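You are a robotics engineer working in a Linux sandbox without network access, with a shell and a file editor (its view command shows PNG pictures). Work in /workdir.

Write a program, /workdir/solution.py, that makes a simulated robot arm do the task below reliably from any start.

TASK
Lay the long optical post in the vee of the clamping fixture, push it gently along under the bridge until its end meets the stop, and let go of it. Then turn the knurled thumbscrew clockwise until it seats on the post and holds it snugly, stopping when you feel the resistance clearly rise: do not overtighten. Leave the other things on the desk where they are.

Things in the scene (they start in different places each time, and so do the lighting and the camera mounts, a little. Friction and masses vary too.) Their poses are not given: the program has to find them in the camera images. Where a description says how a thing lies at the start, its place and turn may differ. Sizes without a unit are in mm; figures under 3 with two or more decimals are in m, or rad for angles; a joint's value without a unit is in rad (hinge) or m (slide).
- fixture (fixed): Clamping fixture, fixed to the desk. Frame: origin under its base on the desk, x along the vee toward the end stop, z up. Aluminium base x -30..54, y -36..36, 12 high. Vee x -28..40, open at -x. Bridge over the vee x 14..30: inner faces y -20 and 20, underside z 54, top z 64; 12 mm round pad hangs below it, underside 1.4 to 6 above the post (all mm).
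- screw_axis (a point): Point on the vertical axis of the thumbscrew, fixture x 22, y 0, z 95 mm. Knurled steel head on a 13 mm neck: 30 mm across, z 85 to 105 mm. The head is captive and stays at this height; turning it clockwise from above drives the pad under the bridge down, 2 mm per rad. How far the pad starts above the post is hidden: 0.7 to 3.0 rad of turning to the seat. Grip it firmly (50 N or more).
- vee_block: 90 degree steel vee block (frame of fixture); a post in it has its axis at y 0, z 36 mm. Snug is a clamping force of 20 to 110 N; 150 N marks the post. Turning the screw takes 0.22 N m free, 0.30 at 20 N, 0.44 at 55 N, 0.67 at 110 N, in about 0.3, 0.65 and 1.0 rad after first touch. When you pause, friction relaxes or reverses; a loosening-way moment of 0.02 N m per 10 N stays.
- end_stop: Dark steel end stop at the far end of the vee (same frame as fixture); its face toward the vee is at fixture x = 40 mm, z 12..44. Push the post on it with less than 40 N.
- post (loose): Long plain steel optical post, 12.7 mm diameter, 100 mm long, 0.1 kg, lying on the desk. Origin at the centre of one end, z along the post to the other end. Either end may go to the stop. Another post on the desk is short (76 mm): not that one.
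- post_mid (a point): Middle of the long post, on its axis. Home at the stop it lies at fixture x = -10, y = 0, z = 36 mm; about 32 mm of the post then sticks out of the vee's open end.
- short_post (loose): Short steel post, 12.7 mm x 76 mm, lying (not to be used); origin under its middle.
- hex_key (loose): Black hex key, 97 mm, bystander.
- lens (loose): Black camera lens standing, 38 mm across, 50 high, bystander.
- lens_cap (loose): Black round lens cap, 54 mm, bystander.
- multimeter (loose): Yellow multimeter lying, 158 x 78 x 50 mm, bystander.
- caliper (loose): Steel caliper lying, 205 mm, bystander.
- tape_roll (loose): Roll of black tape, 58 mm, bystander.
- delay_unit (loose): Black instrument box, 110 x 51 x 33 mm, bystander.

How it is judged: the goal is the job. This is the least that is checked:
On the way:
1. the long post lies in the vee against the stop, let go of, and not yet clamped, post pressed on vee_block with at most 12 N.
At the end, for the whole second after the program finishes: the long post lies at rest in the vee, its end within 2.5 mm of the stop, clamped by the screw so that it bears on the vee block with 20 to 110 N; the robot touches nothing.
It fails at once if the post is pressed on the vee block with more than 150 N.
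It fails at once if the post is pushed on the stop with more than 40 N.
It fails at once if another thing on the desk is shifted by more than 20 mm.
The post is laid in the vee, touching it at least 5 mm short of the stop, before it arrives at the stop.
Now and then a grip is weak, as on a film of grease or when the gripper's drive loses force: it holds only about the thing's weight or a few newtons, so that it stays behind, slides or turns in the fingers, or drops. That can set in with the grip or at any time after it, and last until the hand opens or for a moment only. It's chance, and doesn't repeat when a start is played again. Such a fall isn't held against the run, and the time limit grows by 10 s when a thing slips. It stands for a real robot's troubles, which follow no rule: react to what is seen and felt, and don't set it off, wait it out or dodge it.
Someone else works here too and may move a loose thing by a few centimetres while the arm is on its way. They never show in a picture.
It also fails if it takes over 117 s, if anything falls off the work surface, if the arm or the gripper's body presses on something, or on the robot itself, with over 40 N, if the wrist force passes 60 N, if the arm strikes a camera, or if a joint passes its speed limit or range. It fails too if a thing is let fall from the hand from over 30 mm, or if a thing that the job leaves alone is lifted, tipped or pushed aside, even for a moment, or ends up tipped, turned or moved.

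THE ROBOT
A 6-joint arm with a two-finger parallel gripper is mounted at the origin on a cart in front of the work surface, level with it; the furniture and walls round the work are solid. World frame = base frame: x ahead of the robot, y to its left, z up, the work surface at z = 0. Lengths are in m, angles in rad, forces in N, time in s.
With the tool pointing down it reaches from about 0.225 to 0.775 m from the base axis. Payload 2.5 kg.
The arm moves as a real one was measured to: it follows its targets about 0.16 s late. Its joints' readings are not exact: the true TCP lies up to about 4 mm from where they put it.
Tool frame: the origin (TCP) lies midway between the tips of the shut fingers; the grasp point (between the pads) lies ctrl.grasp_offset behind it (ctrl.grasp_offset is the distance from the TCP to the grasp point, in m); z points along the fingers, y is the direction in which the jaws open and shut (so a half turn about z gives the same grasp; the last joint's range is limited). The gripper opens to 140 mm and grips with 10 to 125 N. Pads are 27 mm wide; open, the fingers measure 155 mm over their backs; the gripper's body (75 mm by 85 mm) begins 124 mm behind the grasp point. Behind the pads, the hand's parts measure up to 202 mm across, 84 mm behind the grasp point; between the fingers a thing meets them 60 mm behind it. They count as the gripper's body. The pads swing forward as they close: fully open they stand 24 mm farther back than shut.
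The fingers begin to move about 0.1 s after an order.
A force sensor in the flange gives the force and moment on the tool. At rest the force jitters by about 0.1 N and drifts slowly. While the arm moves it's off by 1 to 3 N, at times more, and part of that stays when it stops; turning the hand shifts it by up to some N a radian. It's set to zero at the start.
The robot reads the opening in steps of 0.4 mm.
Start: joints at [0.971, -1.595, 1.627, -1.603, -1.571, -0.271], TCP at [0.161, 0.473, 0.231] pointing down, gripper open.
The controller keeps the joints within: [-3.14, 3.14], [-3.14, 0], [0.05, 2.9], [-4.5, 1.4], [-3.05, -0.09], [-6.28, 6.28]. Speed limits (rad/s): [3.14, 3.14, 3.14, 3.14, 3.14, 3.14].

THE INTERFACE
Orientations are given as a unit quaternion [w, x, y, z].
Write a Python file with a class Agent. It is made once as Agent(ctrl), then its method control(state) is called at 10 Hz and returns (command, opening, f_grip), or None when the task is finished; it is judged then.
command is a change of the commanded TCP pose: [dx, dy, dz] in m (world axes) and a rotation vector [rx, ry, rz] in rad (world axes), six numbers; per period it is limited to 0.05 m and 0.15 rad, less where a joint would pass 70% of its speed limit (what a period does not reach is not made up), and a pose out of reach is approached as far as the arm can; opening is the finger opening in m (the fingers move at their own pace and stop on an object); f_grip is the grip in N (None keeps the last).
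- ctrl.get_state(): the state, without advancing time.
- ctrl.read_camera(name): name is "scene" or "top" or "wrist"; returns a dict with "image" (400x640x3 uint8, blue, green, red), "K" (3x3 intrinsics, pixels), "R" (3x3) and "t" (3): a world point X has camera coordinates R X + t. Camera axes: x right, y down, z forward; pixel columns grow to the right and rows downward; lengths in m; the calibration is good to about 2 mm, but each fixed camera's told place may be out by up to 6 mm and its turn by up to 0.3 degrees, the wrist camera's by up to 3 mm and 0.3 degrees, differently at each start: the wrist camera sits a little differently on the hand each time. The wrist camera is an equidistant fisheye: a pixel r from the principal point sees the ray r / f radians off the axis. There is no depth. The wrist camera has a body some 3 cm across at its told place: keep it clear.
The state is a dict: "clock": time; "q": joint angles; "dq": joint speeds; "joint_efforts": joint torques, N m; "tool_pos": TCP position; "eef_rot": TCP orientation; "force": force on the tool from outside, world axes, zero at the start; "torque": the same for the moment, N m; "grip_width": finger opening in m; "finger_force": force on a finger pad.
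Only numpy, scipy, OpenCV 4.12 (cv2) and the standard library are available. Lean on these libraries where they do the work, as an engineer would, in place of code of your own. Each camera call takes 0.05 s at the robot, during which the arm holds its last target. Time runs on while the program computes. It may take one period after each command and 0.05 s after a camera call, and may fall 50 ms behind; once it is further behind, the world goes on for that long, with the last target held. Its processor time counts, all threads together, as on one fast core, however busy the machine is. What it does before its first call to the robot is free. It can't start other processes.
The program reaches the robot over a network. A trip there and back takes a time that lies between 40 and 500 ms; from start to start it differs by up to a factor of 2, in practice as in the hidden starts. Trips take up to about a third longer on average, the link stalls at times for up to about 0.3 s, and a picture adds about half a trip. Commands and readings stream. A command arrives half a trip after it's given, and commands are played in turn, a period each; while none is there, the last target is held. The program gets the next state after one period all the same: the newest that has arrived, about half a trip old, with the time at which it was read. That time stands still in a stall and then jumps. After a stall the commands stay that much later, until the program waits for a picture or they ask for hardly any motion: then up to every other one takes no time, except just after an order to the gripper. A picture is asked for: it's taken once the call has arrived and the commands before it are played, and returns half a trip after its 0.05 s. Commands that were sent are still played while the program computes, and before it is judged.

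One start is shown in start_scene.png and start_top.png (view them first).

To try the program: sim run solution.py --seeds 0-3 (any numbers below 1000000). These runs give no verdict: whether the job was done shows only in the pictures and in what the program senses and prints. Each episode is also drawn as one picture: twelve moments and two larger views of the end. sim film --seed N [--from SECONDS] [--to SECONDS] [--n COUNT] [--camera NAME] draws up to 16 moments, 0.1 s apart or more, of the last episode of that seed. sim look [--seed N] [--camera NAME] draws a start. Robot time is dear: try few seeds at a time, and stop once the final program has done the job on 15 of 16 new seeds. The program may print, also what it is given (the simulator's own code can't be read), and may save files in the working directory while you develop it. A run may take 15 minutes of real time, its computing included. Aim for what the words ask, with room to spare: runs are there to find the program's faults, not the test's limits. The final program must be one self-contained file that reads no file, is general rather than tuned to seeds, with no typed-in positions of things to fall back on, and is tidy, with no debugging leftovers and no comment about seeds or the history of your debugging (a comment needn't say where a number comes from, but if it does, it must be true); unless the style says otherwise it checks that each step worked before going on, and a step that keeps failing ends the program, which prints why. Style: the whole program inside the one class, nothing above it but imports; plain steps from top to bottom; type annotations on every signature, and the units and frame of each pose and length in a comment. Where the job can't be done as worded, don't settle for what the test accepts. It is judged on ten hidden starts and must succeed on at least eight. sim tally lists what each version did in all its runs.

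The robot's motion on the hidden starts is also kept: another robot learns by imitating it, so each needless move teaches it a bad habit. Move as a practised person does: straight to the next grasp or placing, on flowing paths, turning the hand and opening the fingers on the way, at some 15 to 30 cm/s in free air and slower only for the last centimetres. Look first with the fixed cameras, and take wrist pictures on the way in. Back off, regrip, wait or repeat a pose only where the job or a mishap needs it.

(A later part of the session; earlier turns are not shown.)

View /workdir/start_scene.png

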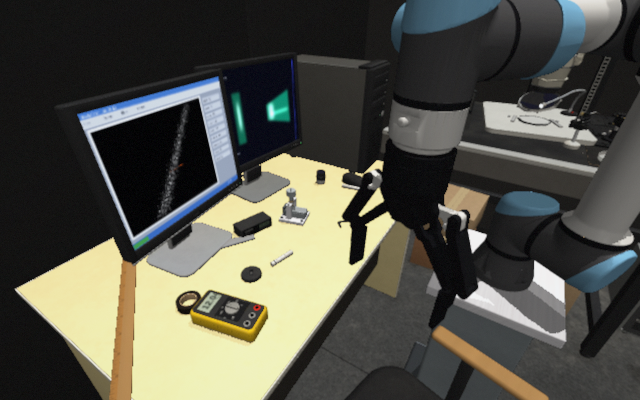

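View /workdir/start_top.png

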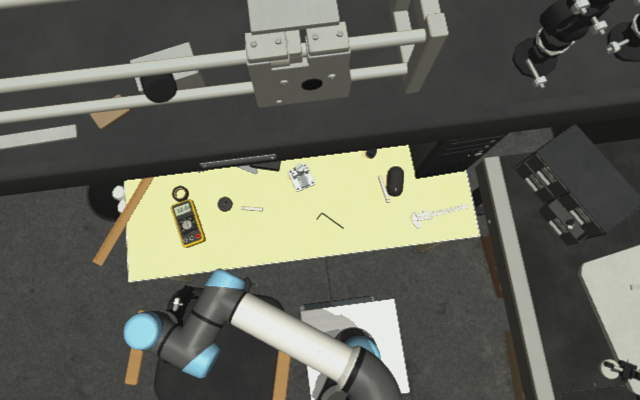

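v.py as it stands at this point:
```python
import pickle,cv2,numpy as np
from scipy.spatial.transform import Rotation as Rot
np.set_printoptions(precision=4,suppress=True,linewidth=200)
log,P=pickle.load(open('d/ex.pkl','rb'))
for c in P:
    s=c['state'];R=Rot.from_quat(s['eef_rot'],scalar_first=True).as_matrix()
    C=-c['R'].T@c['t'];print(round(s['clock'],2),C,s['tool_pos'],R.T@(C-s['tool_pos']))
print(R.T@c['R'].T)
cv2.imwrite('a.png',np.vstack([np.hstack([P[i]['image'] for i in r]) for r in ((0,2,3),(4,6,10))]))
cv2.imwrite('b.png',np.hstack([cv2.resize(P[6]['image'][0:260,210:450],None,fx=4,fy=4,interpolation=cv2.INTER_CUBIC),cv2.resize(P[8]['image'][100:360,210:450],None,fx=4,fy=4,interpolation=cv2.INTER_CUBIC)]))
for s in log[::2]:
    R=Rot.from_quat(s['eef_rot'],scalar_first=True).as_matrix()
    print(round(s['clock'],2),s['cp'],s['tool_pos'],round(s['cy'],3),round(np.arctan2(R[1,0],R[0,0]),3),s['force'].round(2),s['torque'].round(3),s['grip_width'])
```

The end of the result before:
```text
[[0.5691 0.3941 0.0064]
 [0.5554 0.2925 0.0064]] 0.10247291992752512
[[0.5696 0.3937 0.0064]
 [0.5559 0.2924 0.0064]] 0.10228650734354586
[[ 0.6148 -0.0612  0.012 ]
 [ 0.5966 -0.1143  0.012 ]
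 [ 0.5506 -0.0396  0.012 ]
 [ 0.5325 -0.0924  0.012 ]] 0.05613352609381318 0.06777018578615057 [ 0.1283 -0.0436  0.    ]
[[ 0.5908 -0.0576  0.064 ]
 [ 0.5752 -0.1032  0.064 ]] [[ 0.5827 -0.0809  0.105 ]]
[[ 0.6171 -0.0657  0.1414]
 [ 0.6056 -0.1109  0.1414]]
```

```bash
cd /workdir; cat > ex2.py <<'E'
import numpy as np, pickle, os, time
from scipy.spatial.transform import Rotation as Rot
class Agent:
    def __init__(s,ctrl):
        s.c=ctrl; st=ctrl.get_state(); s.p=st['tool_pos'].copy(); R=Rot.from_quat(st['eef_rot'],scalar_first=True).as_matrix()
        s.yaw=np.arctan2(R[1,0],R[0,0]); s.g=s.run(); s.log=[]; s.pics=[]; s.o=.14; s.f=25; s.tag=''
    def go(s,p,yaw,n):
        p0,y0=s.p.copy(),s.yaw
        for i in range(1,n+1):
            u=i/n;u=u*u*(3-2*u)
            q=p0+(np.array(p)-p0)*u;y=y0+(yaw-y0)*u
            c=np.r_[q-s.p,0,0,y-s.yaw];s.p=q;s.yaw=y
            yield c,s.o,s.f
    def wait(s,n): yield from s.go(s.p,s.yaw,n)
    def pic(s):
        s.pics.append(s.c.read_camera('wrist')); s.pics[-1]['state']=s.c.get_state()
    def probe(s,d,th,n):
        yield from s.wait(6)
        f0=s.st['force'].copy()
        for i in range(n):
            if np.linalg.norm(s.st['force']-f0)>th: break
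            yield from s.go(s.p+d,s.yaw,1)
        yield from s.wait(8)
    def run(s):
        s.o=.034
        y=1.437;u=np.array([np.cos(y),np.sin(y),0]);g=np.array([.5555,.2935,0])+.012*u
        yield from s.go(g+[0,0,.07],y,20)
        s.pic()
        yield from s.go(g+[0,0,.005],y,8)
        s.tag='desk'
        yield from s.probe(np.array([0,0,-.0003]),5,40)
        s.pic()
        yield from s.go(s.p+[0,0,.003],y,2)
        s.o=0;s.tag='close'
        yield from s.wait(10)
        s.tag='lift'
        yield from s.go(g+[0,0,.07],y,8)
        s.pic()
        y=-.327;u=np.array([np.cos(y),np.sin(y),0]);g=np.array([.5623,-.0730,0])-.084*u
        s.tag=''
        yield from s.go(g+[0,0,.065],y,20)
        s.pic()
        yield from s.go(g+[0,0,.037],y,6)
        s.pic()
        s.tag='vee'
        yield from s.probe(np.array([0,0,-.0003]),4,40)
        s.pic()
        s.tag='slide'
        yield from s.probe(u*.0008,8,60)
        s.pic()
        s.o=.045
        s.tag='open'
        yield from s.wait(6)
        s.tag=''
        yield from s.go(s.p+[0,0,.09],y,8)
        s.pic()
        g=np.array([.5623,-.0730,0])+.022*u
        yield from s.go(g+[0,0,.125],y,8)
        s.pic()
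        yield from s.go(g+[0,0,.085],y,8)
        s.pic()
        s.o=0;s.f=60;s.tag='screw'
        yield from s.wait(12)
        t0=s.st['torque'][2];f0=s.st['force'].copy()
        for i in range(70):
            if abs(s.st['torque'][2]-t0)>.45 or np.linalg.norm(s.st['force']-f0)>35:break
            yield from s.go(s.p,s.yaw-.04,1)
        yield from s.wait(10)
        s.o=.045
        yield from s.wait(8)
    def control(s,st):
        s.st=st
        s.log.append(dict(st,cp=s.p.copy(),cy=s.yaw,tag=s.tag))
        r=next(s.g,None)
        if r is None: pickle.dump((s.log,s.pics),open('d/ex2.pkl','wb'))
        return r
E
sim run ex2.py --seeds 0-0; cat > v.py <<'E'
import pickle,cv2,numpy as np
from scipy.spatial.transform import Rotation as Rot
np.set_printoptions(precision=2,suppress=True,linewidth=200)
log,P=pickle.load(open('d/ex2.pkl','rb'))
P=P+P[-1:]*(12-len(P))
cv2.imwrite('a.png',np.vstack([np.hstack([cv2.resize(P[i]['image'][0:330,190:450],None,fx=1.8,fy=1.8,interpolation=cv2.INTER_CUBIC) for i in range(r,r+4)]) for r in (0,4,8)]))
for i,s in enumerate(log):
    if not s['tag'] or (s['tag'] in('slide','screw','lift') and i%2):continue
    R=Rot.from_quat(s['eef_rot'],scalar_first=True).as_matrix()
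    print(s['tag'],round(s['clock'],2),s['cp']*1e3,(s['tool_pos']-s['cp'])*1e3,round(s['cy'],2),round(np.arctan2(R[1,0],R[0,0]),2),(s['force']).round(1),s['torque'].round(2),round(s['grip_width']*1e3,1),round(s['finger_force'],1))
E
python3 v.py
```

View /workdir/a.png

```text
seed 0: ran (42.29 s)
  peaks (forces smoothed over 0.04 s; joint_speed as a share of its limit): {'wrist_N': 24.38, 'joint_speed': 0.26}
seed 0 drawn, picture: /workdir/pics/film_10_0.png
1 run
desk 3.22 [557.1  305.39   5.  ] [ 0.16  0.05 28.59] 1.44 1.44 [-1.6 -0.5  0.9] [0.02 0.06 0.  ] 34.2 0.0
desk 3.35 [557.1  305.39   5.  ] [ 0.04  0.01 14.38] 1.44 1.44 [-1.8 -0.7  0.2] [0.01 0.06 0.01] 34.2 0.0
desk 3.4 [557.1  305.39   5.  ] [-0.04  0.01  9.98] 1.44 1.44 [-2.1 -0.   0.1] [ 0.03  0.07 -0.  ] 34.2 0.0
desk 3.55 [557.1  305.39   5.  ] [-0.1  -0.04  2.12] 1.44 1.44 [-1.5  0.3 -0.6] [ 0.04  0.07 -0.  ] 34.2 0.0
desk 3.63 [557.1  305.39   5.  ] [-0.09 -0.01  0.71] 1.44 1.44 [-1.9  0.2 -0.8] [0.02 0.05 0.01] 34.2 0.0
desk 3.76 [557.1  305.39   5.  ] [-0.05 -0.    0.13] 1.44 1.44 [-1.6  0.3 -0.2] [0.02 0.06 0.  ] 34.2 0.0
desk 3.86 [557.1  305.39   4.7 ] [-0.01  0.01  0.35] 1.44 1.44 [-1.7  0.2 -0. ] [0.02 0.06 0.01] 34.2 0.0
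desk 3.93 [557.1  305.39   4.4 ] [0.01 0.   0.64] 1.44 1.44 [-1.7  0.3 -0.5] [0.01 0.06 0.01] 34.2 0.0
desk 4.05 [557.1  305.39   4.1 ] [-0.02  0.05  0.9 ] 1.44 1.44 [-1.7  0.2 -0.3] [0.02 0.06 0.01] 34.2 0.0
desk 4.17 [557.1  305.39   3.8 ] [-0.01  0.    1.11] 1.44 1.44 [-1.8  0.2 -0.1] [0.02 0.05 0.  ] 34.2 0.0
desk 4.24 [557.1  305.39   3.5 ] [0.   0.03 1.33] 1.44 1.44 [-1.6  0.3  0.2] [0.02 0.06 0.01] 34.2 0.0
desk 4.35 [557.1  305.39   3.2 ] [0.01 0.02 1.34] 1.44 1.44 [-1.6  0.1 -0.3] [0.01 0.05 0.  ] 34.2 0.0
desk 4.44 [557.1  305.39   2.9 ] [0.01 0.02 1.38] 1.44 1.44 [-1.4  0.2 -0.3] [0.02 0.05 0.01] 34.2 0.0
desk 4.54 [557.1  305.39   2.6 ] [-0.    0.04  1.37] 1.44 1.44 [-1.6  0.3 -0.1] [0.02 0.05 0.  ] 34.2 0.0
desk 4.62 [557.1  305.39   2.3 ] [0.01 0.01 1.44] 1.44 1.44 [-1.8 -0.  -0.2] [0.02 0.06 0.01] 34.2 0.0
desk 4.76 [557.1  305.39   2.  ] [-0.01  0.02  1.29] 1.44 1.44 [-1.6  0.1 -0.2] [0.02 0.05 0.  ] 34.2 0.0
desk 4.85 [557.1  305.39   1.7 ] [-0.    0.04  1.35] 1.44 1.44 [-1.6 -0.1 -0.2] [0.01 0.06 0.  ] 34.2 0.0
desk 4.96 [557.1  305.39   1.4 ] [-0.02  0.01  1.28] 1.44 1.44 [-1.7  0.3 -0.2] [0.02 0.06 0.  ] 34.2 0.0
desk 5.05 [557.1  305.39   1.1 ] [ 0.03 -0.    1.37] 1.44 1.44 [-1.8  0.2 -0. ] [0.01 0.06 0.01] 34.2 0.0
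desk 5.16 [557.1  305.39   0.8 ] [0.02 0.02 1.34] 1.44 1.44 [-2.1 -0.  -0.3] [0.01 0.06 0.01] 34.2 0.0
desk 5.26 [557.1  305.39   0.5 ] [-0.    0.01  1.31] 1.44 1.44 [-1.7 -0.1  0.2] [0.01 0.06 0.01] 34.2 0.0
desk 5.33 [557.1  305.39   0.2 ] [-0.    0.01  1.42] 1.44 1.44 [-1.6  0.1 -0.2] [0.01 0.05 0.01] 34.2 0.0
desk 5.46 [557.1  305.39  -0.1 ] [0.02 0.01 1.34] 1.44 1.44 [-1.9 -0.2  0.1] [ 0.01  0.06 -0.  ] 34.2 0.0
desk 5.55 [557.1  305.39  -0.4 ] [-0.    0.02  1.34] 1.44 1.44 [-1.6  0.   0.5] [0.01 0.05 0.  ] 34.2 0.0
desk 5.66 [557.1  305.39  -0.7 ] [-0.01  0.    1.31] 1.44 1.44 [-1.4  0.1  0. ] [0.01 0.06 0.  ] 34.2 0.0
desk 5.77 [557.1  305.39  -1.  ] [0.02 0.03 1.32] 1.44 1.44 [-1.5  0.  -0.1] [0.02 0.05 0.01] 34.2 0.0
desk 5.86 [557.1  305.39  -1.3 ] [0.01 0.01 1.33] 1.44 1.44 [-1.4  0.3  0.1] [ 0.02  0.06 -0.  ] 34.2 0.0
desk 5.92 [557.1  305.39  -1.6 ] [-0.    0.03  1.46] 1.44 1.44 [-1.2  0.1  0.1] [0.   0.05 0.  ] 34.2 0.0
desk 6.06 [557.1  305.39  -1.9 ] [-0.    0.03  1.3 ] 1.44 1.44 [-1.4  0.3  0.1] [0.01 0.06 0.  ] 34.2 0.0
desk 6.16 [557.1  305.39  -2.2 ] [-0.    0.03  1.32] 1.44 1.44 [-1.5  0.4 -0. ] [0.02 0.05 0.  ] 34.2 0.0
desk 6.25 [557.1  305.39  -2.5 ] [ 0.   -0.01  1.33] 1.44 1.44 [-1.5  0.3 -0. ] [0.01 0.04 0.01] 34.2 0.0
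desk 6.34 [557.1  305.39  -2.8 ] [-0.04  0.05  1.35] 1.44 1.44 [-1.2  0.3 -0.1] [0.03 0.04 0.01] 34.2 0.0
desk 6.44 [557.1  305.39  -3.1 ] [-0.02  0.02  1.36] 1.44 1.44 [-1.4  0.5 -0.1] [ 0.02  0.04 -0.  ] 34.2 0.0
desk 6.52 [557.1  305.39  -3.4 ] [-0.03  0.01  1.43] 1.44 1.44 [-1.5  0.2 -0. ] [0.02 0.04 0.  ] 34.2 0.0
desk 6.67 [557.1  305.39  -3.7 ] [-0.    0.03  1.28] 1.44 1.44 [-1.3  0.3  0. ] [0.03 0.05 0.  ] 34.2 0.0
desk 6.75 [557.1  305.39  -4.  ] [0.02 0.04 1.35] 1.44 1.44 [-1.2  0.6  0.4] [0.03 0.05 0.  ] 34.2 0.0
desk 6.86 [557.1  305.39  -4.3 ] [-0.04  0.02  1.27] 1.44 1.44 [-1.7  0.5  0. ] [0.02 0.05 0.  ] 34.2 0.0
desk 6.95 [557.1  305.39  -4.6 ] [-0.    0.01  1.34] 1.44 1.44 [-1.7  0.7  0.4] [0.03 0.06 0.01] 34.2 0.0
desk 7.06 [557.1  305.39  -4.9 ] [ 0.   -0.02  1.3 ] 1.44 1.44 [-2.1  0.3  2.6] [-0.04  0.3   0.01] 34.2 1.4
desk 7.16 [557.1  305.39  -5.2 ] [0.05 0.04 1.58] 1.44 1.44 [-4.  -0.3  6.7] [-0.33  1.    0.03] 34.2 3.2
desk 7.26 [557.1  305.39  -5.2 ] [0.09 0.02 1.52] 1.44 1.44 [-5.8 -1.3 10.5] [-0.57  1.65  0.04] 34.2 5.2
desk 7.35 [557.1  305.39  -5.2 ] [0.12 0.08 1.48] 1.44 1.44 [-7.  -1.7 14.5] [-0.81  2.24  0.06] 34.2 7.1
desk 7.46 [557.1  305.39  -5.2 ] [0.17 0.05 1.42] 1.44 1.44 [-9.1 -2.8 18.8] [-1.07  2.93  0.08] 34.2 9.3
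desk 7.57 [557.1  305.39  -5.2 ] [0.24 0.05 1.41] 1.44 1.44 [-10.1  -3.4  21.6] [-1.26  3.41  0.1 ] 34.2 10.7
desk 7.65 [557.1  305.39  -5.2 ] [0.26 0.06 1.4 ] 1.44 1.44 [-10.3  -3.6  22.1] [-1.3   3.51  0.09] 34.2 11.0
desk 7.72 [557.1  305.39  -5.2 ] [0.26 0.05 1.4 ] 1.44 1.44 [-10.6  -3.7  22.2] [-1.32  3.54  0.09] 34.2 11.1
desk 7.85 [557.1  305.39  -5.2 ] [0.23 0.04 1.4 ] 1.44 1.44 [-10.6  -3.6  22.1] [-1.33  3.56  0.1 ] 34.2 11.1
desk 7.95 [557.1  305.39  -5.2 ] [0.22 0.08 1.38] 1.44 1.44 [-10.3  -3.4  22.2] [-1.33  3.56  0.09] 34.2 11.1
desk 8.48 [557.1  305.39  -3.7 ] [ 0.25  0.07 -0.12] 1.44 1.44 [-10.4  -3.5  22.3] [-1.33  3.56  0.09] 34.2 11.1
desk 8.58 [557.1  305.39  -2.2 ] [ 0.27  0.06 -1.56] 1.44 1.44 [-10.4  -3.3  22.2] [-1.33  3.56  0.09] 34.2 11.1
close 8.69 [557.1  305.39  -2.2 ] [ 0.23  0.07 -1.58] 1.44 1.44 [-9.9 -3.2 20.4] [-1.23  3.32  0.1 ] 34.2 10.2
close 8.79 [557.1  305.39  -2.2 ] [ 0.07  0.03 -1.45] 1.44 1.44 [-5.  -1.2  7.7] [-0.57  1.51  0.04] 34.2 3.9
close 8.88 [557.1  305.39  -2.2 ] [ 0.02  0.05 -1.14] 1.44 1.44 [-1.4  0.6 -0.5] [0.03 0.04 0.  ] 34.2 0.0
close 8.98 [557.1  305.39  -2.2 ] [ 0.02  0.04 -0.41] 1.44 1.44 [-1.7  0.1  0.2] [0.02 0.05 0.  ] 25.9 0.0
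close 9.09 [557.1  305.39  -2.2 ] [ 0.11  0.06 -0.  ] 1.44 1.44 [-1.7  0.3 -0.2] [ 0.04 -0.02 -0.  ] 10.6 26.2
close 9.18 [557.1  305.39  -2.2 ] [ 0.01  0.03 -0.01] 1.44 1.44 [-1.7  0.2 -0.3] [ 0.03 -0.   -0.  ] 10.6 26.2
close 9.25 [557.1  305.39  -2.2 ] [ 0.    0.01 -0.02] 1.44 1.44 [-1.6  0.2 -0.3] [ 0.03 -0.01 -0.01] 10.6 26.2
close 9.33 [557.1  305.39  -2.2 ] [-0.01  0.03 -0.02] 1.44 1.44 [-1.5  0.3 -0.5] [ 0.03 -0.   -0.  ] 10.6 26.2
close 9.45 [557.1  305.39  -2.2 ] [-0.01  0.04 -0.01] 1.44 1.44 [-1.5  0.2 -0.6] [ 0.03  0.   -0.  ] 10.6 26.2
close 9.57 [557.1  305.39  -2.2 ] [0.01 0.05 0.03] 1.44 1.44 [-1.5  0.2 -0.5] [ 0.03 -0.    0.  ] 10.6 26.2
lift 9.78 [557.1  305.39   9.08] [  0.02  -0.01 -11.29] 1.44 1.44 [-1.6  0.1 -0.3] [ 0.03 -0.   -0.01] 10.6 26.2
lift 10.0 [557.1  305.39  33.9 ] [ -0.16  -0.01 -35.37] 1.44 1.44 [-1.7  0.1 -1.9] [-0.05  0.07  0.01] 10.6 26.2
lift 10.19 [557.1  305.39  58.72] [ -0.21  -0.07 -49.92] 1.44 1.44 [-1.6  1.2 -1.9] [-0.04  0.06  0.01] 10.6 26.2
lift 10.39 [557.1  305.39  70.  ] [ -0.     0.03 -38.32] 1.44 1.44 [-1.4  0.9 -2.6] [-0.02  0.06  0.01] 10.6 26.2
vee 14.37 [482.75 -46.02  37.  ] [-0.13  0.07  0.4 ] -0.33 -0.33 [ 4.6 -7.2 -0.8] [-0.21 -0.13 -0.08] 10.6 26.1
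vee 14.52 [482.75 -46.02  37.  ] [-0.11  0.06 -0.01] -0.33 -0.33 [ 4.7 -7.4 -0.7] [-0.23 -0.13 -0.08] 10.6 26.1
vee 14.58 [482.75 -46.02  37.  ] [-0.12  0.06 -0.05] -0.33 -0.33 [ 4.9 -7.3 -1. ] [-0.22 -0.12 -0.08] 10.6 26.1
vee 14.71 [482.75 -46.02  37.  ] [-0.09  0.07 -0.08] -0.33 -0.33 [ 5.  -7.6 -0.7] [-0.23 -0.14 -0.08] 10.6 26.1
vee 14.81 [482.75 -46.02  37.  ] [-0.07  0.03 -0.05] -0.33 -0.33 [ 5.  -7.4 -0.7] [-0.22 -0.13 -0.08] 10.6 26.1
vee 14.88 [482.75 -46.02  37.  ] [-0.11  0.04 -0.08] -0.33 -0.33 [ 4.7 -7.5 -0.9] [-0.22 -0.13 -0.08] 10.6 26.1
vee 15.02 [482.75 -46.02  36.7 ] [-0.09  0.06  0.24] -0.33 -0.33 [ 4.6 -7.6 -0.7] [-0.22 -0.13 -0.08] 10.6 26.1
vee 15.09 [482.75 -46.02  36.4 ] [-0.1   0.04  0.51] -0.33 -0.33 [ 4.7 -7.5 -0.6] [-0.23 -0.13 -0.08] 10.6 26.1
vee 15.21 [482.75 -46.02  36.1 ] [-0.11  0.05  0.8 ] -0.33 -0.33 [ 4.8 -7.6 -0.9] [-0.24 -0.13 -0.08] 10.6 26.1
vee 15.31 [482.75 -46.02  35.8 ] [-0.11  0.06  1.05] -0.33 -0.33 [ 4.7 -7.5 -0.8] [-0.23 -0.13 -0.09] 10.6 26.1
vee 15.38 [482.75 -46.02  35.5 ] [-0.1   0.04  1.25] -0.33 -0.33 [ 4.9 -7.7 -0.9] [-0.24 -0.13 -0.08] 10.6 26.1
vee 15.48 [482.75 -46.02  35.2 ] [-0.11  0.06  1.26] -0.33 -0.33 [ 4.4 -7.5 -0.7] [-0.23 -0.12 -0.08] 10.6 26.1
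vee 15.6 [482.75 -46.02  34.9 ] [-0.12  0.08  1.23] -0.33 -0.33 [ 4.8 -8.1 -0.7] [-0.24 -0.13 -0.08] 10.6 26.1
vee 15.72 [482.75 -46.02  34.6 ] [-0.12  0.06  1.17] -0.33 -0.33 [ 5.3 -7.4 -0.8] [-0.23 -0.14 -0.08] 10.6 26.1
vee 15.8 [482.75 -46.02  34.3 ] [-0.09  0.04  1.27] -0.33 -0.33 [ 5.1 -7.3 -1.1] [-0.22 -0.14 -0.08] 10.6 26.1
vee 15.88 [482.75 -46.02  34.  ] [-0.08  0.05  1.33] -0.33 -0.33 [ 5.  -7.4 -0.7] [-0.22 -0.13 -0.08] 10.6 26.1
vee 16.01 [482.75 -46.02  33.7 ] [-0.12  0.04  1.19] -0.33 -0.33 [ 4.9 -7.  -0.7] [-0.22 -0.13 -0.08] 10.6 26.1
vee 16.11 [482.75 -46.02  33.4 ] [-0.12  0.07  1.19] -0.33 -0.33 [ 4.9 -7.2 -1. ] [-0.22 -0.13 -0.08] 10.6 26.1
vee 16.21 [482.75 -46.02  33.1 ] [-0.13  0.05  1.19] -0.33 -0.33 [ 4.8 -7.3 -1. ] [-0.22 -0.13 -0.08] 10.6 26.1
vee 16.31 [482.75 -46.02  32.8 ] [-0.11  0.05  1.22] -0.33 -0.33 [ 4.8 -7.5 -0.7] [-0.21 -0.13 -0.08] 10.6 26.1
vee 16.4 [482.75 -46.02  32.5 ] [-0.08  0.04  1.28] -0.33 -0.33 [ 4.4 -7.4 -0.8] [-0.22 -0.12 -0.08] 10.6 26.1
vee 16.52 [482.75 -46.02  32.2 ] [-0.1   0.07  1.21] -0.33 -0.33 [ 4.8 -6.9 -0.6] [-0.22 -0.13 -0.08] 10.6 26.1
vee 16.61 [482.75 -46.02  31.9 ] [-0.12  0.05  1.23] -0.33 -0.33 [ 5.1 -7.  -1.1] [-0.22 -0.13 -0.08] 10.6 26.1
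vee 16.69 [482.75 -46.02  31.6 ] [-0.09  0.05  1.29] -0.33 -0.33 [ 4.6 -6.8 -1. ] [-0.21 -0.13 -0.07] 10.6 26.1
vee 16.81 [482.75 -46.02  31.3 ] [-0.11  0.04  1.23] -0.33 -0.33 [ 4.7 -6.8 -1.1] [-0.22 -0.13 -0.08] 10.6 26.1
vee 16.87 [482.75 -46.02  31.  ] [-0.09  0.05  1.36] -0.33 -0.33 [ 5. -7. -1.] [-0.21 -0.13 -0.08] 10.6 26.1
vee 16.98 [482.75 -46.02  30.7 ] [-0.11  0.06  1.32] -0.33 -0.33 [ 4.8 -7.4 -1. ] [-0.22 -0.13 -0.08] 10.6 26.1
vee 17.11 [482.75 -46.02  30.4 ] [-0.08  0.06  1.23] -0.33 -0.33 [ 5.  -7.1 -0.4] [-0.21 -0.14 -0.07] 10.6 26.1
vee 17.21 [482.75 -46.02  30.1 ] [-0.09  0.05  1.24] -0.33 -0.33 [ 5.1 -7.2 -1. ] [-0.22 -0.13 -0.08] 10.6 26.1
vee 17.28 [482.75 -46.02  29.8 ] [-0.11  0.04  1.3 ] -0.33 -0.33 [ 5.  -7.1 -0.8] [-0.22 -0.13 -0.08] 10.6 26.1
vee 17.41 [482.75 -46.02  29.5 ] [-0.08  0.05  1.22] -0.33 -0.33 [ 5.2 -7.5 -1.1] [-0.23 -0.13 -0.09] 10.6 26.1
vee 17.51 [482.75 -46.02  29.2 ] [-0.1   0.05  1.23] -0.33 -0.33 [ 4.9 -8.  -1.2] [-0.24 -0.13 -0.08] 10.6 26.1
vee 17.6 [482.75 -46.02  28.9 ] [-0.09  0.05  1.25] -0.33 -0.33 [ 4.7 -7.9 -1.6] [-0.24 -0.12 -0.08] 10.6 26.1
vee 17.71 [482.75 -46.02  28.6 ] [-0.07  0.04  1.24] -0.33 -0.33 [ 4.3 -7.8 -1.4] [-0.23 -0.12 -0.08] 10.6 26.1
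vee 17.8 [482.75 -46.02  28.3 ] [-0.1   0.07  1.25] -0.33 -0.33 [ 4.6 -7.2 -1.1] [-0.23 -0.11 -0.08] 10.6 26.1
vee 17.88 [482.75 -46.02  28.  ] [-0.11  0.04  1.29] -0.33 -0.33 [ 4.5 -7.3 -1.3] [-0.23 -0.12 -0.08] 10.6 26.1
vee 17.98 [482.75 -46.02  27.7 ] [-0.09  0.07  1.3 ] -0.33 -0.33 [ 4.5 -7.3 -1.2] [-0.22 -0.12 -0.08] 10.6 26.1
vee 18.1 [482.75 -46.02  27.4 ] [-0.11  0.05  1.25] -0.33 -0.33 [ 4.9 -7.5 -1. ] [-0.22 -0.13 -0.08] 10.6 26.1
vee 18.19 [482.75 -46.02  27.1 ] [-0.1   0.06  1.27] -0.33 -0.33 [ 4.7 -7.5 -0.9] [-0.21 -0.13 -0.07] 10.6 26.1
vee 18.31 [482.75 -46.02  26.8 ] [-0.06  0.07  1.25] -0.33 -0.33 [ 4.9 -7.4 -0.3] [-0.13 -0.18 -0.06] 10.6 26.2
vee 18.38 [482.75 -46.02  26.5 ] [-0.03  0.12  1.38] -0.33 -0.33 [ 4.9 -6.9 -0.1] [-0.07 -0.2  -0.05] 10.6 26.2
vee 18.5 [482.75 -46.02  26.2 ] [0.02 0.1  1.34] -0.33 -0.33 [ 5.  -7.1  0.5] [ 0.02 -0.26 -0.04] 10.6 26.2
vee 18.61 [482.75 -46.02  25.9 ] [0.05 0.17 1.35] -0.33 -0.33 [ 5.  -6.6  0.8] [ 0.11 -0.28 -0.01] 10.6 26.3
vee 18.69 [482.75 -46.02  25.6 ] [0.08 0.19 1.41] -0.33 -0.33 [ 5.  -6.2  1. ] [ 0.17 -0.31 -0.  ] 10.6 26.3
vee 18.77 [482.75 -46.02  25.3 ] [0.09 0.18 1.47] -0.33 -0.33 [ 5.  -6.   1.3] [ 0.24 -0.33  0.01] 10.6 26.3
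vee 18.88 [482.75 -46.02  25.  ] [0.13 0.19 1.5 ] -0.33 -0.33 [ 4.7 -5.9  1.8] [ 0.27 -0.26  0.01] 10.6 26.4
vee 18.98 [482.75 -46.02  25.  ] [0.14 0.19 1.23] -0.33 -0.33 [ 4.4 -6.   2.4] [ 0.31 -0.2   0.01] 10.6 26.4
vee 19.11 [482.75 -46.02  25.  ] [0.15 0.21 0.86] -0.33 -0.33 [ 4.5 -5.9  3.5] [ 0.33 -0.13  0.01] 10.6 26.5
vee 19.18 [482.75 -46.02  25.  ] [0.17 0.21 0.69] -0.33 -0.33 [ 4.  -5.7  4. ] [ 0.35 -0.08  0.02] 10.6 26.5
vee 19.31 [482.75 -46.02  25.  ] [0.2  0.18 0.39] -0.33 -0.33 [ 3.8 -5.4  4.3] [ 0.36 -0.02  0.01] 10.6 26.6
vee 19.39 [482.75 -46.02  25.  ] [0.22 0.17 0.32] -0.33 -0.33 [ 3.8 -5.2  4.6] [ 0.36 -0.01  0.01] 10.6 26.6
vee 19.5 [482.75 -46.02  25.  ] [0.21 0.17 0.28] -0.33 -0.33 [ 3.6 -5.4  4.6] [0.36 0.   0.01] 10.6 26.6
vee 19.6 [482.75 -46.02  25.  ] [0.22 0.16 0.27] -0.33 -0.33 [ 3.8 -5.3  4.7] [0.37 0.01 0.01] 10.6 26.6
vee 19.71 [482.75 -46.02  25.  ] [0.22 0.18 0.27] -0.33 -0.33 [ 3.6 -5.2  4.9] [0.37 0.01 0.01] 10.6 26.6
slide 20.32 [482.75 -46.02  25.  ] [0.23 0.18 0.29] -0.33 -0.33 [ 3.9 -5.2  4.7] [0.37 0.01 0.01] 10.6 26.6
slide 20.55 [482.75 -46.02  25.  ] [0.2  0.16 0.26] -0.33 -0.33 [ 3.6 -5.3  4.6] [0.37 0.02 0.01] 10.6 26.6
slide 20.77 [482.75 -46.02  25.  ] [0.2  0.18 0.24] -0.33 -0.33 [ 3.7 -5.2  4.8] [0.37 0.01 0.01] 10.6 26.6
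slide 20.97 [484.27 -46.53  25.  ] [-1.33  0.69  0.24] -0.33 -0.33 [ 3.8 -5.3  4.5] [0.37 0.01 0.01] 10.6 26.6
slide 21.16 [485.78 -47.05  25.  ] [-2.56  1.12  0.26] -0.33 -0.33 [ 3.8 -5.3  4.6] [ 0.38 -0.    0.01] 10.6 26.6
slide 21.34 [487.3  -47.56  25.  ] [-2.91  1.26  0.27] -0.33 -0.33 [ 3.5 -4.8  5.1] [0.45 0.01 0.02] 10.6 26.6
slide 21.57 [488.81 -48.07  25.  ] [-2.69  1.18  0.28] -0.33 -0.33 [ 3.4 -4.2  4.8] [0.45 0.03 0.02] 10.6 26.6
slide 21.75 [490.33 -48.59  25.  ] [-2.85  1.22  0.31] -0.33 -0.33 [ 3.3 -3.8  4.9] [0.46 0.06 0.01] 10.6 26.7
slide 21.94 [491.84 -49.1   25.  ] [-3.    1.25  0.34] -0.33 -0.33 [ 3.2 -4.3  5.8] [0.44 0.1  0.01] 10.6 26.7
slide 22.15 [493.36 -49.62  25.  ] [-2.98  1.26  0.33] -0.33 -0.33 [ 2.6 -4.5  5.6] [0.42 0.14 0.  ] 10.6 26.7
slide 22.38 [494.87 -50.13  25.  ] [-2.84  1.18  0.35] -0.33 -0.33 [ 2.8 -4.2  6.3] [ 0.42  0.18 -0.  ] 10.6 26.7
slide 22.57 [496.39 -50.64  25.  ] [-3.49  1.41  0.37] -0.33 -0.33 [ 2.4 -4.4  6.6] [ 0.41  0.22 -0.  ] 10.6 26.7
slide 22.75 [497.9  -51.16  25.  ] [-3.92  1.56  0.39] -0.33 -0.33 [ 2.7 -4.6  6.4] [ 0.4   0.25 -0.01] 10.6 26.8
slide 22.96 [499.42 -51.67  25.  ] [-3.89  1.5   0.41] -0.33 -0.33 [ 1.9 -4.4  6.9] [ 0.39  0.29 -0.01] 10.6 26.8
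slide 23.18 [500.93 -52.19  25.  ] [-3.77  1.48  0.42] -0.33 -0.33 [ 1.7 -4.9  7.4] [ 0.37  0.36 -0.02] 10.6 26.8
slide 23.38 [502.45 -52.7   25.  ] [-3.65  1.42  0.48] -0.33 -0.33 [ 1.8 -4.9  8. ] [ 0.37  0.42 -0.02] 10.6 26.9
slide 23.55 [503.96 -53.21  25.  ] [-3.93  1.54  0.47] -0.33 -0.33 [ 1.9 -4.8  8.7] [ 0.36  0.47 -0.04] 10.6 26.9
slide 23.73 [505.48 -53.73  25.  ] [-4.02  1.55  0.53] -0.33 -0.33 [ 1.2 -5.5  9.1] [ 0.35  0.54 -0.03] 10.6 27.0
slide 23.97 [506.99 -54.24  25.  ] [-3.77  1.44  0.55] -0.33 -0.33 [ 1.2 -5.   9.2] [ 0.37  0.61 -0.04] 10.6 27.0
slide 24.06 [508.51 -54.76  25.  ] [-4.56  1.71  0.6 ] -0.33 -0.33 [ 1.2 -5.   9.1] [ 0.37  0.64 -0.04] 10.6 27.0
slide 24.38 [510.03 -55.27  25.  ] [-3.65  1.4   0.64] -0.33 -0.33 [ 1.1 -5.1 10.9] [ 0.37  0.73 -0.06] 10.6 27.1
slide 24.57 [511.54 -55.78  25.  ] [-3.96  1.47  0.65] -0.33 -0.33 [ 0.7 -4.9 11.5] [ 0.39  0.82 -0.06] 10.6 27.2
slide 24.77 [512.3  -56.04  25.  ] [-3.25  1.25  0.69] -0.33 -0.33 [-0.4 -4.5 12.4] [ 0.41  0.91 -0.05] 10.6 27.2
slide 24.97 [512.3  -56.04  25.  ] [-1.8   0.74  0.73] -0.33 -0.33 [-0.4 -4.5 13.1] [ 0.4   1.01 -0.05] 10.6 27.3
slide 25.15 [512.3  -56.04  25.  ] [-0.36  0.24  0.84] -0.33 -0.33 [-0.3 -4.9 13.4] [ 0.41  1.08 -0.07] 10.6 27.4
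slide 25.37 [512.3  -56.04  25.  ] [ 0.37 -0.03  0.82] -0.33 -0.33 [-0.7 -4.7 13.9] [ 0.42  1.16 -0.06] 10.6 27.4
open 26.15 [512.3  -56.04  25.  ] [ 0.45 -0.05  0.84] -0.33 -0.33 [-0.9 -4.8 14.1] [ 0.45  1.27 -0.06] 10.6 27.4
open 26.27 [512.3  -56.04  25.  ] [ 0.44 -0.04  0.82] -0.33 -0.33 [-1.  -4.8 14.1] [ 0.45  1.26 -0.06] 10.6 27.4
open 26.36 [512.3  -56.04  25.  ] [ 0.42 -0.03  0.81] -0.33 -0.33 [-0.8 -4.7 14.2] [ 0.45  1.26 -0.06] 10.6 27.4
open 26.42 [512.3  -56.04  25.  ] [ 0.46 -0.05  0.8 ] -0.33 -0.33 [ 5.5 -7.8  1.6] [-0.32 -0.29 -0.07] 13.0 0.3
open 26.57 [512.3  -56.04  25.  ] [0.01 0.01 0.04] -0.33 -0.33 [ 4.6 -7.4  0. ] [-0.24 -0.16 -0.08] 44.8 0.0
open 26.68 [512.3  -56.04  25.  ] [-0.02 -0.    0.01] -0.33 -0.33 [ 4.7 -7.3 -0.1] [-0.24 -0.16 -0.08] 44.8 0.0
screw 30.82 [583.13 -80.07  85.  ] [-0.01  0.02  0.16] -0.33 -0.33 [ 5.1 -7.2  0.8] [-0.22 -0.18 -0.08] 44.8 0.0
screw 31.02 [583.13 -80.07  85.  ] [-0.03  0.03  0.01] -0.33 -0.33 [ 5.  -7.2  0.7] [-0.23 -0.18 -0.08] 44.8 0.0
screw 31.18 [583.13 -80.07  85.  ] [-0.09 -0.48  0.44] -0.33 -0.33 [ 1.1 -9.4  7.7] [-0.99  1.21 -0.11] 26.3 60.3
screw 31.37 [583.13 -80.07  85.  ] [-0.07 -0.47  0.46] -0.33 -0.33 [ 1.2 -9.4  7.3] [-0.98  1.19 -0.09] 26.3 60.2
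screw 31.63 [583.13 -80.07  85.  ] [-0.08 -0.5   0.43] -0.33 -0.33 [ 1.4 -9.5  7.1] [-0.98  1.19 -0.09] 26.3 60.2
screw 31.81 [583.13 -80.07  85.  ] [-0.06 -0.49  0.45] -0.33 -0.33 [ 1.1 -9.1  7.5] [-0.97  1.18 -0.08] 26.3 60.2
screw 32.01 [583.13 -80.07  85.  ] [-0.06 -0.48  0.46] -0.37 -0.33 [ 1.  -9.3  7.3] [-0.98  1.18 -0.09] 26.3 60.2
screw 32.23 [583.13 -80.07  85.  ] [-0.08 -0.49  0.45] -0.45 -0.33 [ 1.1 -9.3  7.3] [-0.97  1.19 -0.09] 26.3 60.2
screw 32.42 [583.13 -80.07  85.  ] [-0.09 -0.47  0.42] -0.53 -0.36 [ 1.1 -9.5  6.8] [-0.94  1.15  0.13] 26.3 60.2
screw 32.57 [583.13 -80.07  85.  ] [-0.05 -0.41  0.45] -0.61 -0.41 [ 1.  -9.7  6.9] [-0.87  1.1   0.12] 26.3 60.2
screw 32.79 [583.13 -80.07  85.  ] [-0.01 -0.33  0.46] -0.69 -0.5 [ 0.6 -9.9  7.6] [-0.72  1.    0.12] 26.3 60.2
screw 33.0 [583.13 -80.07  85.  ] [ 0.02 -0.24  0.44] -0.77 -0.58 [ 1.1 -9.6  7. ] [-0.58  0.85  0.13] 26.3 60.2
screw 33.21 [583.13 -80.07  85.  ] [ 0.06 -0.18  0.46] -0.85 -0.67 [ 2.7 -9.1  6.2] [-0.47  0.7   0.12] 26.3 60.2
screw 33.42 [583.13 -80.07  85.  ] [ 0.13 -0.13  0.44] -0.93 -0.75 [ 2.1 -9.7  6.4] [-0.36  0.53  0.11] 26.3 60.2
screw 33.61 [583.13 -80.07  85.  ] [ 0.19 -0.09  0.48] -1.01 -0.83 [ 2.9 -9.7  5.7] [-0.27  0.37  0.11] 26.3 60.2
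screw 33.81 [583.13 -80.07  85.  ] [ 0.24 -0.01  0.47] -1.09 -0.91 [  3.5 -10.    5.9] [-0.18  0.19  0.11] 26.3 60.1
screw 34.02 [583.13 -80.07  85.  ] [0.31 0.02 0.47] -1.17 -0.99 [  2.5 -10.6   5.5] [-0.1  -0.02  0.11] 26.3 60.1
screw 34.18 [583.13 -80.07  85.  ] [0.36 0.11 0.46] -1.25 -1.06 [  2.9 -10.    4.4] [-0.03 -0.19  0.11] 26.3 60.1
screw 34.39 [583.13 -80.07  85.  ] [0.4  0.11 0.45] -1.33 -1.14 [  3.2 -10.7   3.9] [ 0.02 -0.44  0.11] 26.3 60.0
screw 34.57 [583.13 -80.07  85.  ] [0.47 0.17 0.47] -1.41 -1.21 [  2.9 -10.2   4.5] [ 0.06 -0.64  0.11] 26.3 60.0
screw 34.82 [583.13 -80.07  85.  ] [0.55 0.18 0.47] -1.49 -1.29 [  4.1 -10.1   3.9] [ 0.1  -0.88  0.11] 26.3 60.0
screw 34.99 [583.13 -80.07  85.  ] [0.6  0.21 0.46] -1.57 -1.36 [  4.5 -10.4   2.2] [ 0.14 -1.09  0.11] 26.3 59.9
screw 35.17 [583.13 -80.07  85.  ] [0.66 0.2  0.47] -1.65 -1.43 [  4.5 -10.6   2.3] [ 0.15 -1.29  0.12] 26.3 59.9
screw 35.42 [583.13 -80.07  85.  ] [0.76 0.23 0.48] -1.73 -1.53 [  4.8 -11.3   1.6] [ 0.14 -1.63  0.12] 26.3 59.9
screw 35.62 [583.13 -80.07  85.  ] [0.83 0.21 0.48] -1.81 -1.61 [  5.2 -10.9   1.4] [ 0.15 -1.91  0.12] 26.3 59.8
screw 35.83 [583.13 -80.07  85.  ] [0.91 0.29 0.46] -1.89 -1.69 [  5.3 -10.7   0.6] [ 0.12 -2.18  0.12] 26.3 59.8
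screw 36.02 [583.13 -80.07  85.  ] [1.01 0.24 0.5 ] -1.97 -1.77 [  6.2 -11.7   1.6] [ 0.09 -2.49  0.12] 26.3 59.8
screw 36.2 [583.13 -80.07  85.  ] [1.08 0.22 0.51] -2.05 -1.84 [  6.4 -11.4  -0.3] [ 0.07 -2.73  0.13] 26.3 59.7
screw 36.4 [583.13 -80.07  85.  ] [1.13 0.25 0.5 ] -2.13 -1.92 [  6.7 -10.8  -1.6] [ 0.   -2.99  0.13] 26.3 59.7
screw 36.61 [583.13 -80.07  85.  ] [1.2  0.2  0.48] -2.21 -2.0 [  7.1 -11.1  -1.9] [-0.06 -3.27  0.13] 26.3 59.7
screw 36.82 [583.13 -80.07  85.  ] [1.29 0.14 0.5 ] -2.29 -2.09 [  8. -12.  -2.] [-0.16 -3.58  0.14] 26.3 59.6
screw 37.02 [583.13 -80.07  85.  ] [1.36 0.14 0.52] -2.37 -2.17 [  8.7 -11.5  -3. ] [-0.23 -3.83  0.15] 26.3 59.6
screw 37.23 [583.13 -80.07  85.  ] [1.42 0.07 0.51] -2.45 -2.25 [  8.4 -12.7  -3. ] [-0.38 -4.1   0.14] 26.3 59.5
screw 37.4 [583.13 -80.07  85.  ] [1.47 0.01 0.49] -2.53 -2.32 [  9.1 -12.1  -3.8] [-0.47 -4.32  0.16] 26.3 59.5
screw 37.62 [583.13 -80.07  85.  ] [ 1.55 -0.02  0.54] -2.61 -2.41 [  8.5 -12.8  -5.2] [-0.63 -4.58  0.16] 26.3 59.4
screw 37.81 [583.13 -80.07  85.  ] [ 1.6  -0.09  0.53] -2.69 -2.48 [  8.8 -11.9  -4.7] [-0.74 -4.77  0.16] 26.3 59.4
screw 38.02 [583.13 -80.07  85.  ] [ 1.65 -0.14  0.52] -2.77 -2.57 [  8.8 -11.7  -5.3] [-0.91 -4.99  0.16] 26.3 59.3
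screw 38.21 [583.13 -80.07  85.  ] [ 1.7  -0.21  0.53] -2.85 -2.64 [ 10.4 -13.1  -5.8] [-1.09 -5.19  0.17] 26.3 59.2
screw 38.4 [583.13 -80.07  85.  ] [ 1.74 -0.3   0.52] -2.93 -2.72 [  9.9 -13.1  -6.1] [-1.23 -5.34  0.18] 26.3 59.2
screw 38.59 [583.13 -80.07  85.  ] [ 1.76 -0.39  0.51] -3.01 -2.8 [ 10.1 -12.8  -7.4] [-1.39 -5.48  0.17] 26.3 59.2
screw 38.81 [583.13 -80.07  85.  ] [ 1.82 -0.48  0.55] -3.09 -2.88 [ 10.5 -12.8  -7.7] [-1.6  -5.62  0.17] 26.3 59.2
screw 39.02 [583.13 -80.07  85.  ] [ 1.84 -0.56  0.54] -3.13 -2.97 [ 10.9 -12.7  -8. ] [-1.78 -5.74  0.18] 26.3 59.2
screw 39.17 [583.13 -80.07  85.  ] [ 1.86 -0.59  0.54] -3.13 -3.03 [  9.9 -12.   -8.4] [-1.91 -5.8   0.18] 26.3 59.2
screw 39.42 [583.13 -80.07  85.  ] [ 1.88 -0.76  0.57] -3.13 -3.11 [ 10.5 -13.1  -7.9] [-2.1  -5.86  0.19] 26.3 59.1
screw 39.62 [583.13 -80.07  85.  ] [ 1.89 -0.74  0.58] -3.13 -3.13 [ 11.1 -12.8  -7.7] [-2.11 -5.85  0.19] 26.3 59.1
screw 39.83 [583.13 -80.07  85.  ] [ 1.86 -0.75  0.56] -3.13 -3.13 [ 10.9 -12.5  -8.1] [-2.1  -5.85  0.2 ] 26.3 59.1
screw 40.0 [583.13 -80.07  85.  ] [ 1.88 -0.75  0.58] -3.13 -3.13 [ 10.7 -12.6  -7.9] [-2.11 -5.85  0.19] 26.3 59.1
screw 40.22 [583.13 -80.07  85.  ] [ 1.88 -0.75  0.56] -3.13 -3.13 [ 10.5 -12.5  -8. ] [-2.1  -5.85  0.19] 26.3 59.1
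screw 40.42 [583.13 -80.07  85.  ] [-0.03 -0.02 -0.11] -3.13 -3.13 [-7.4 -6.7  0.2] [-0.22  0.26 -0.05] 44.8 0.0
screw 40.62 [583.13 -80.07  85.  ] [-0.02  0.03 -0.02] -3.13 -3.13 [-7.4 -6.5 -0.1] [-0.22  0.25 -0.05] 44.8 0.0
```

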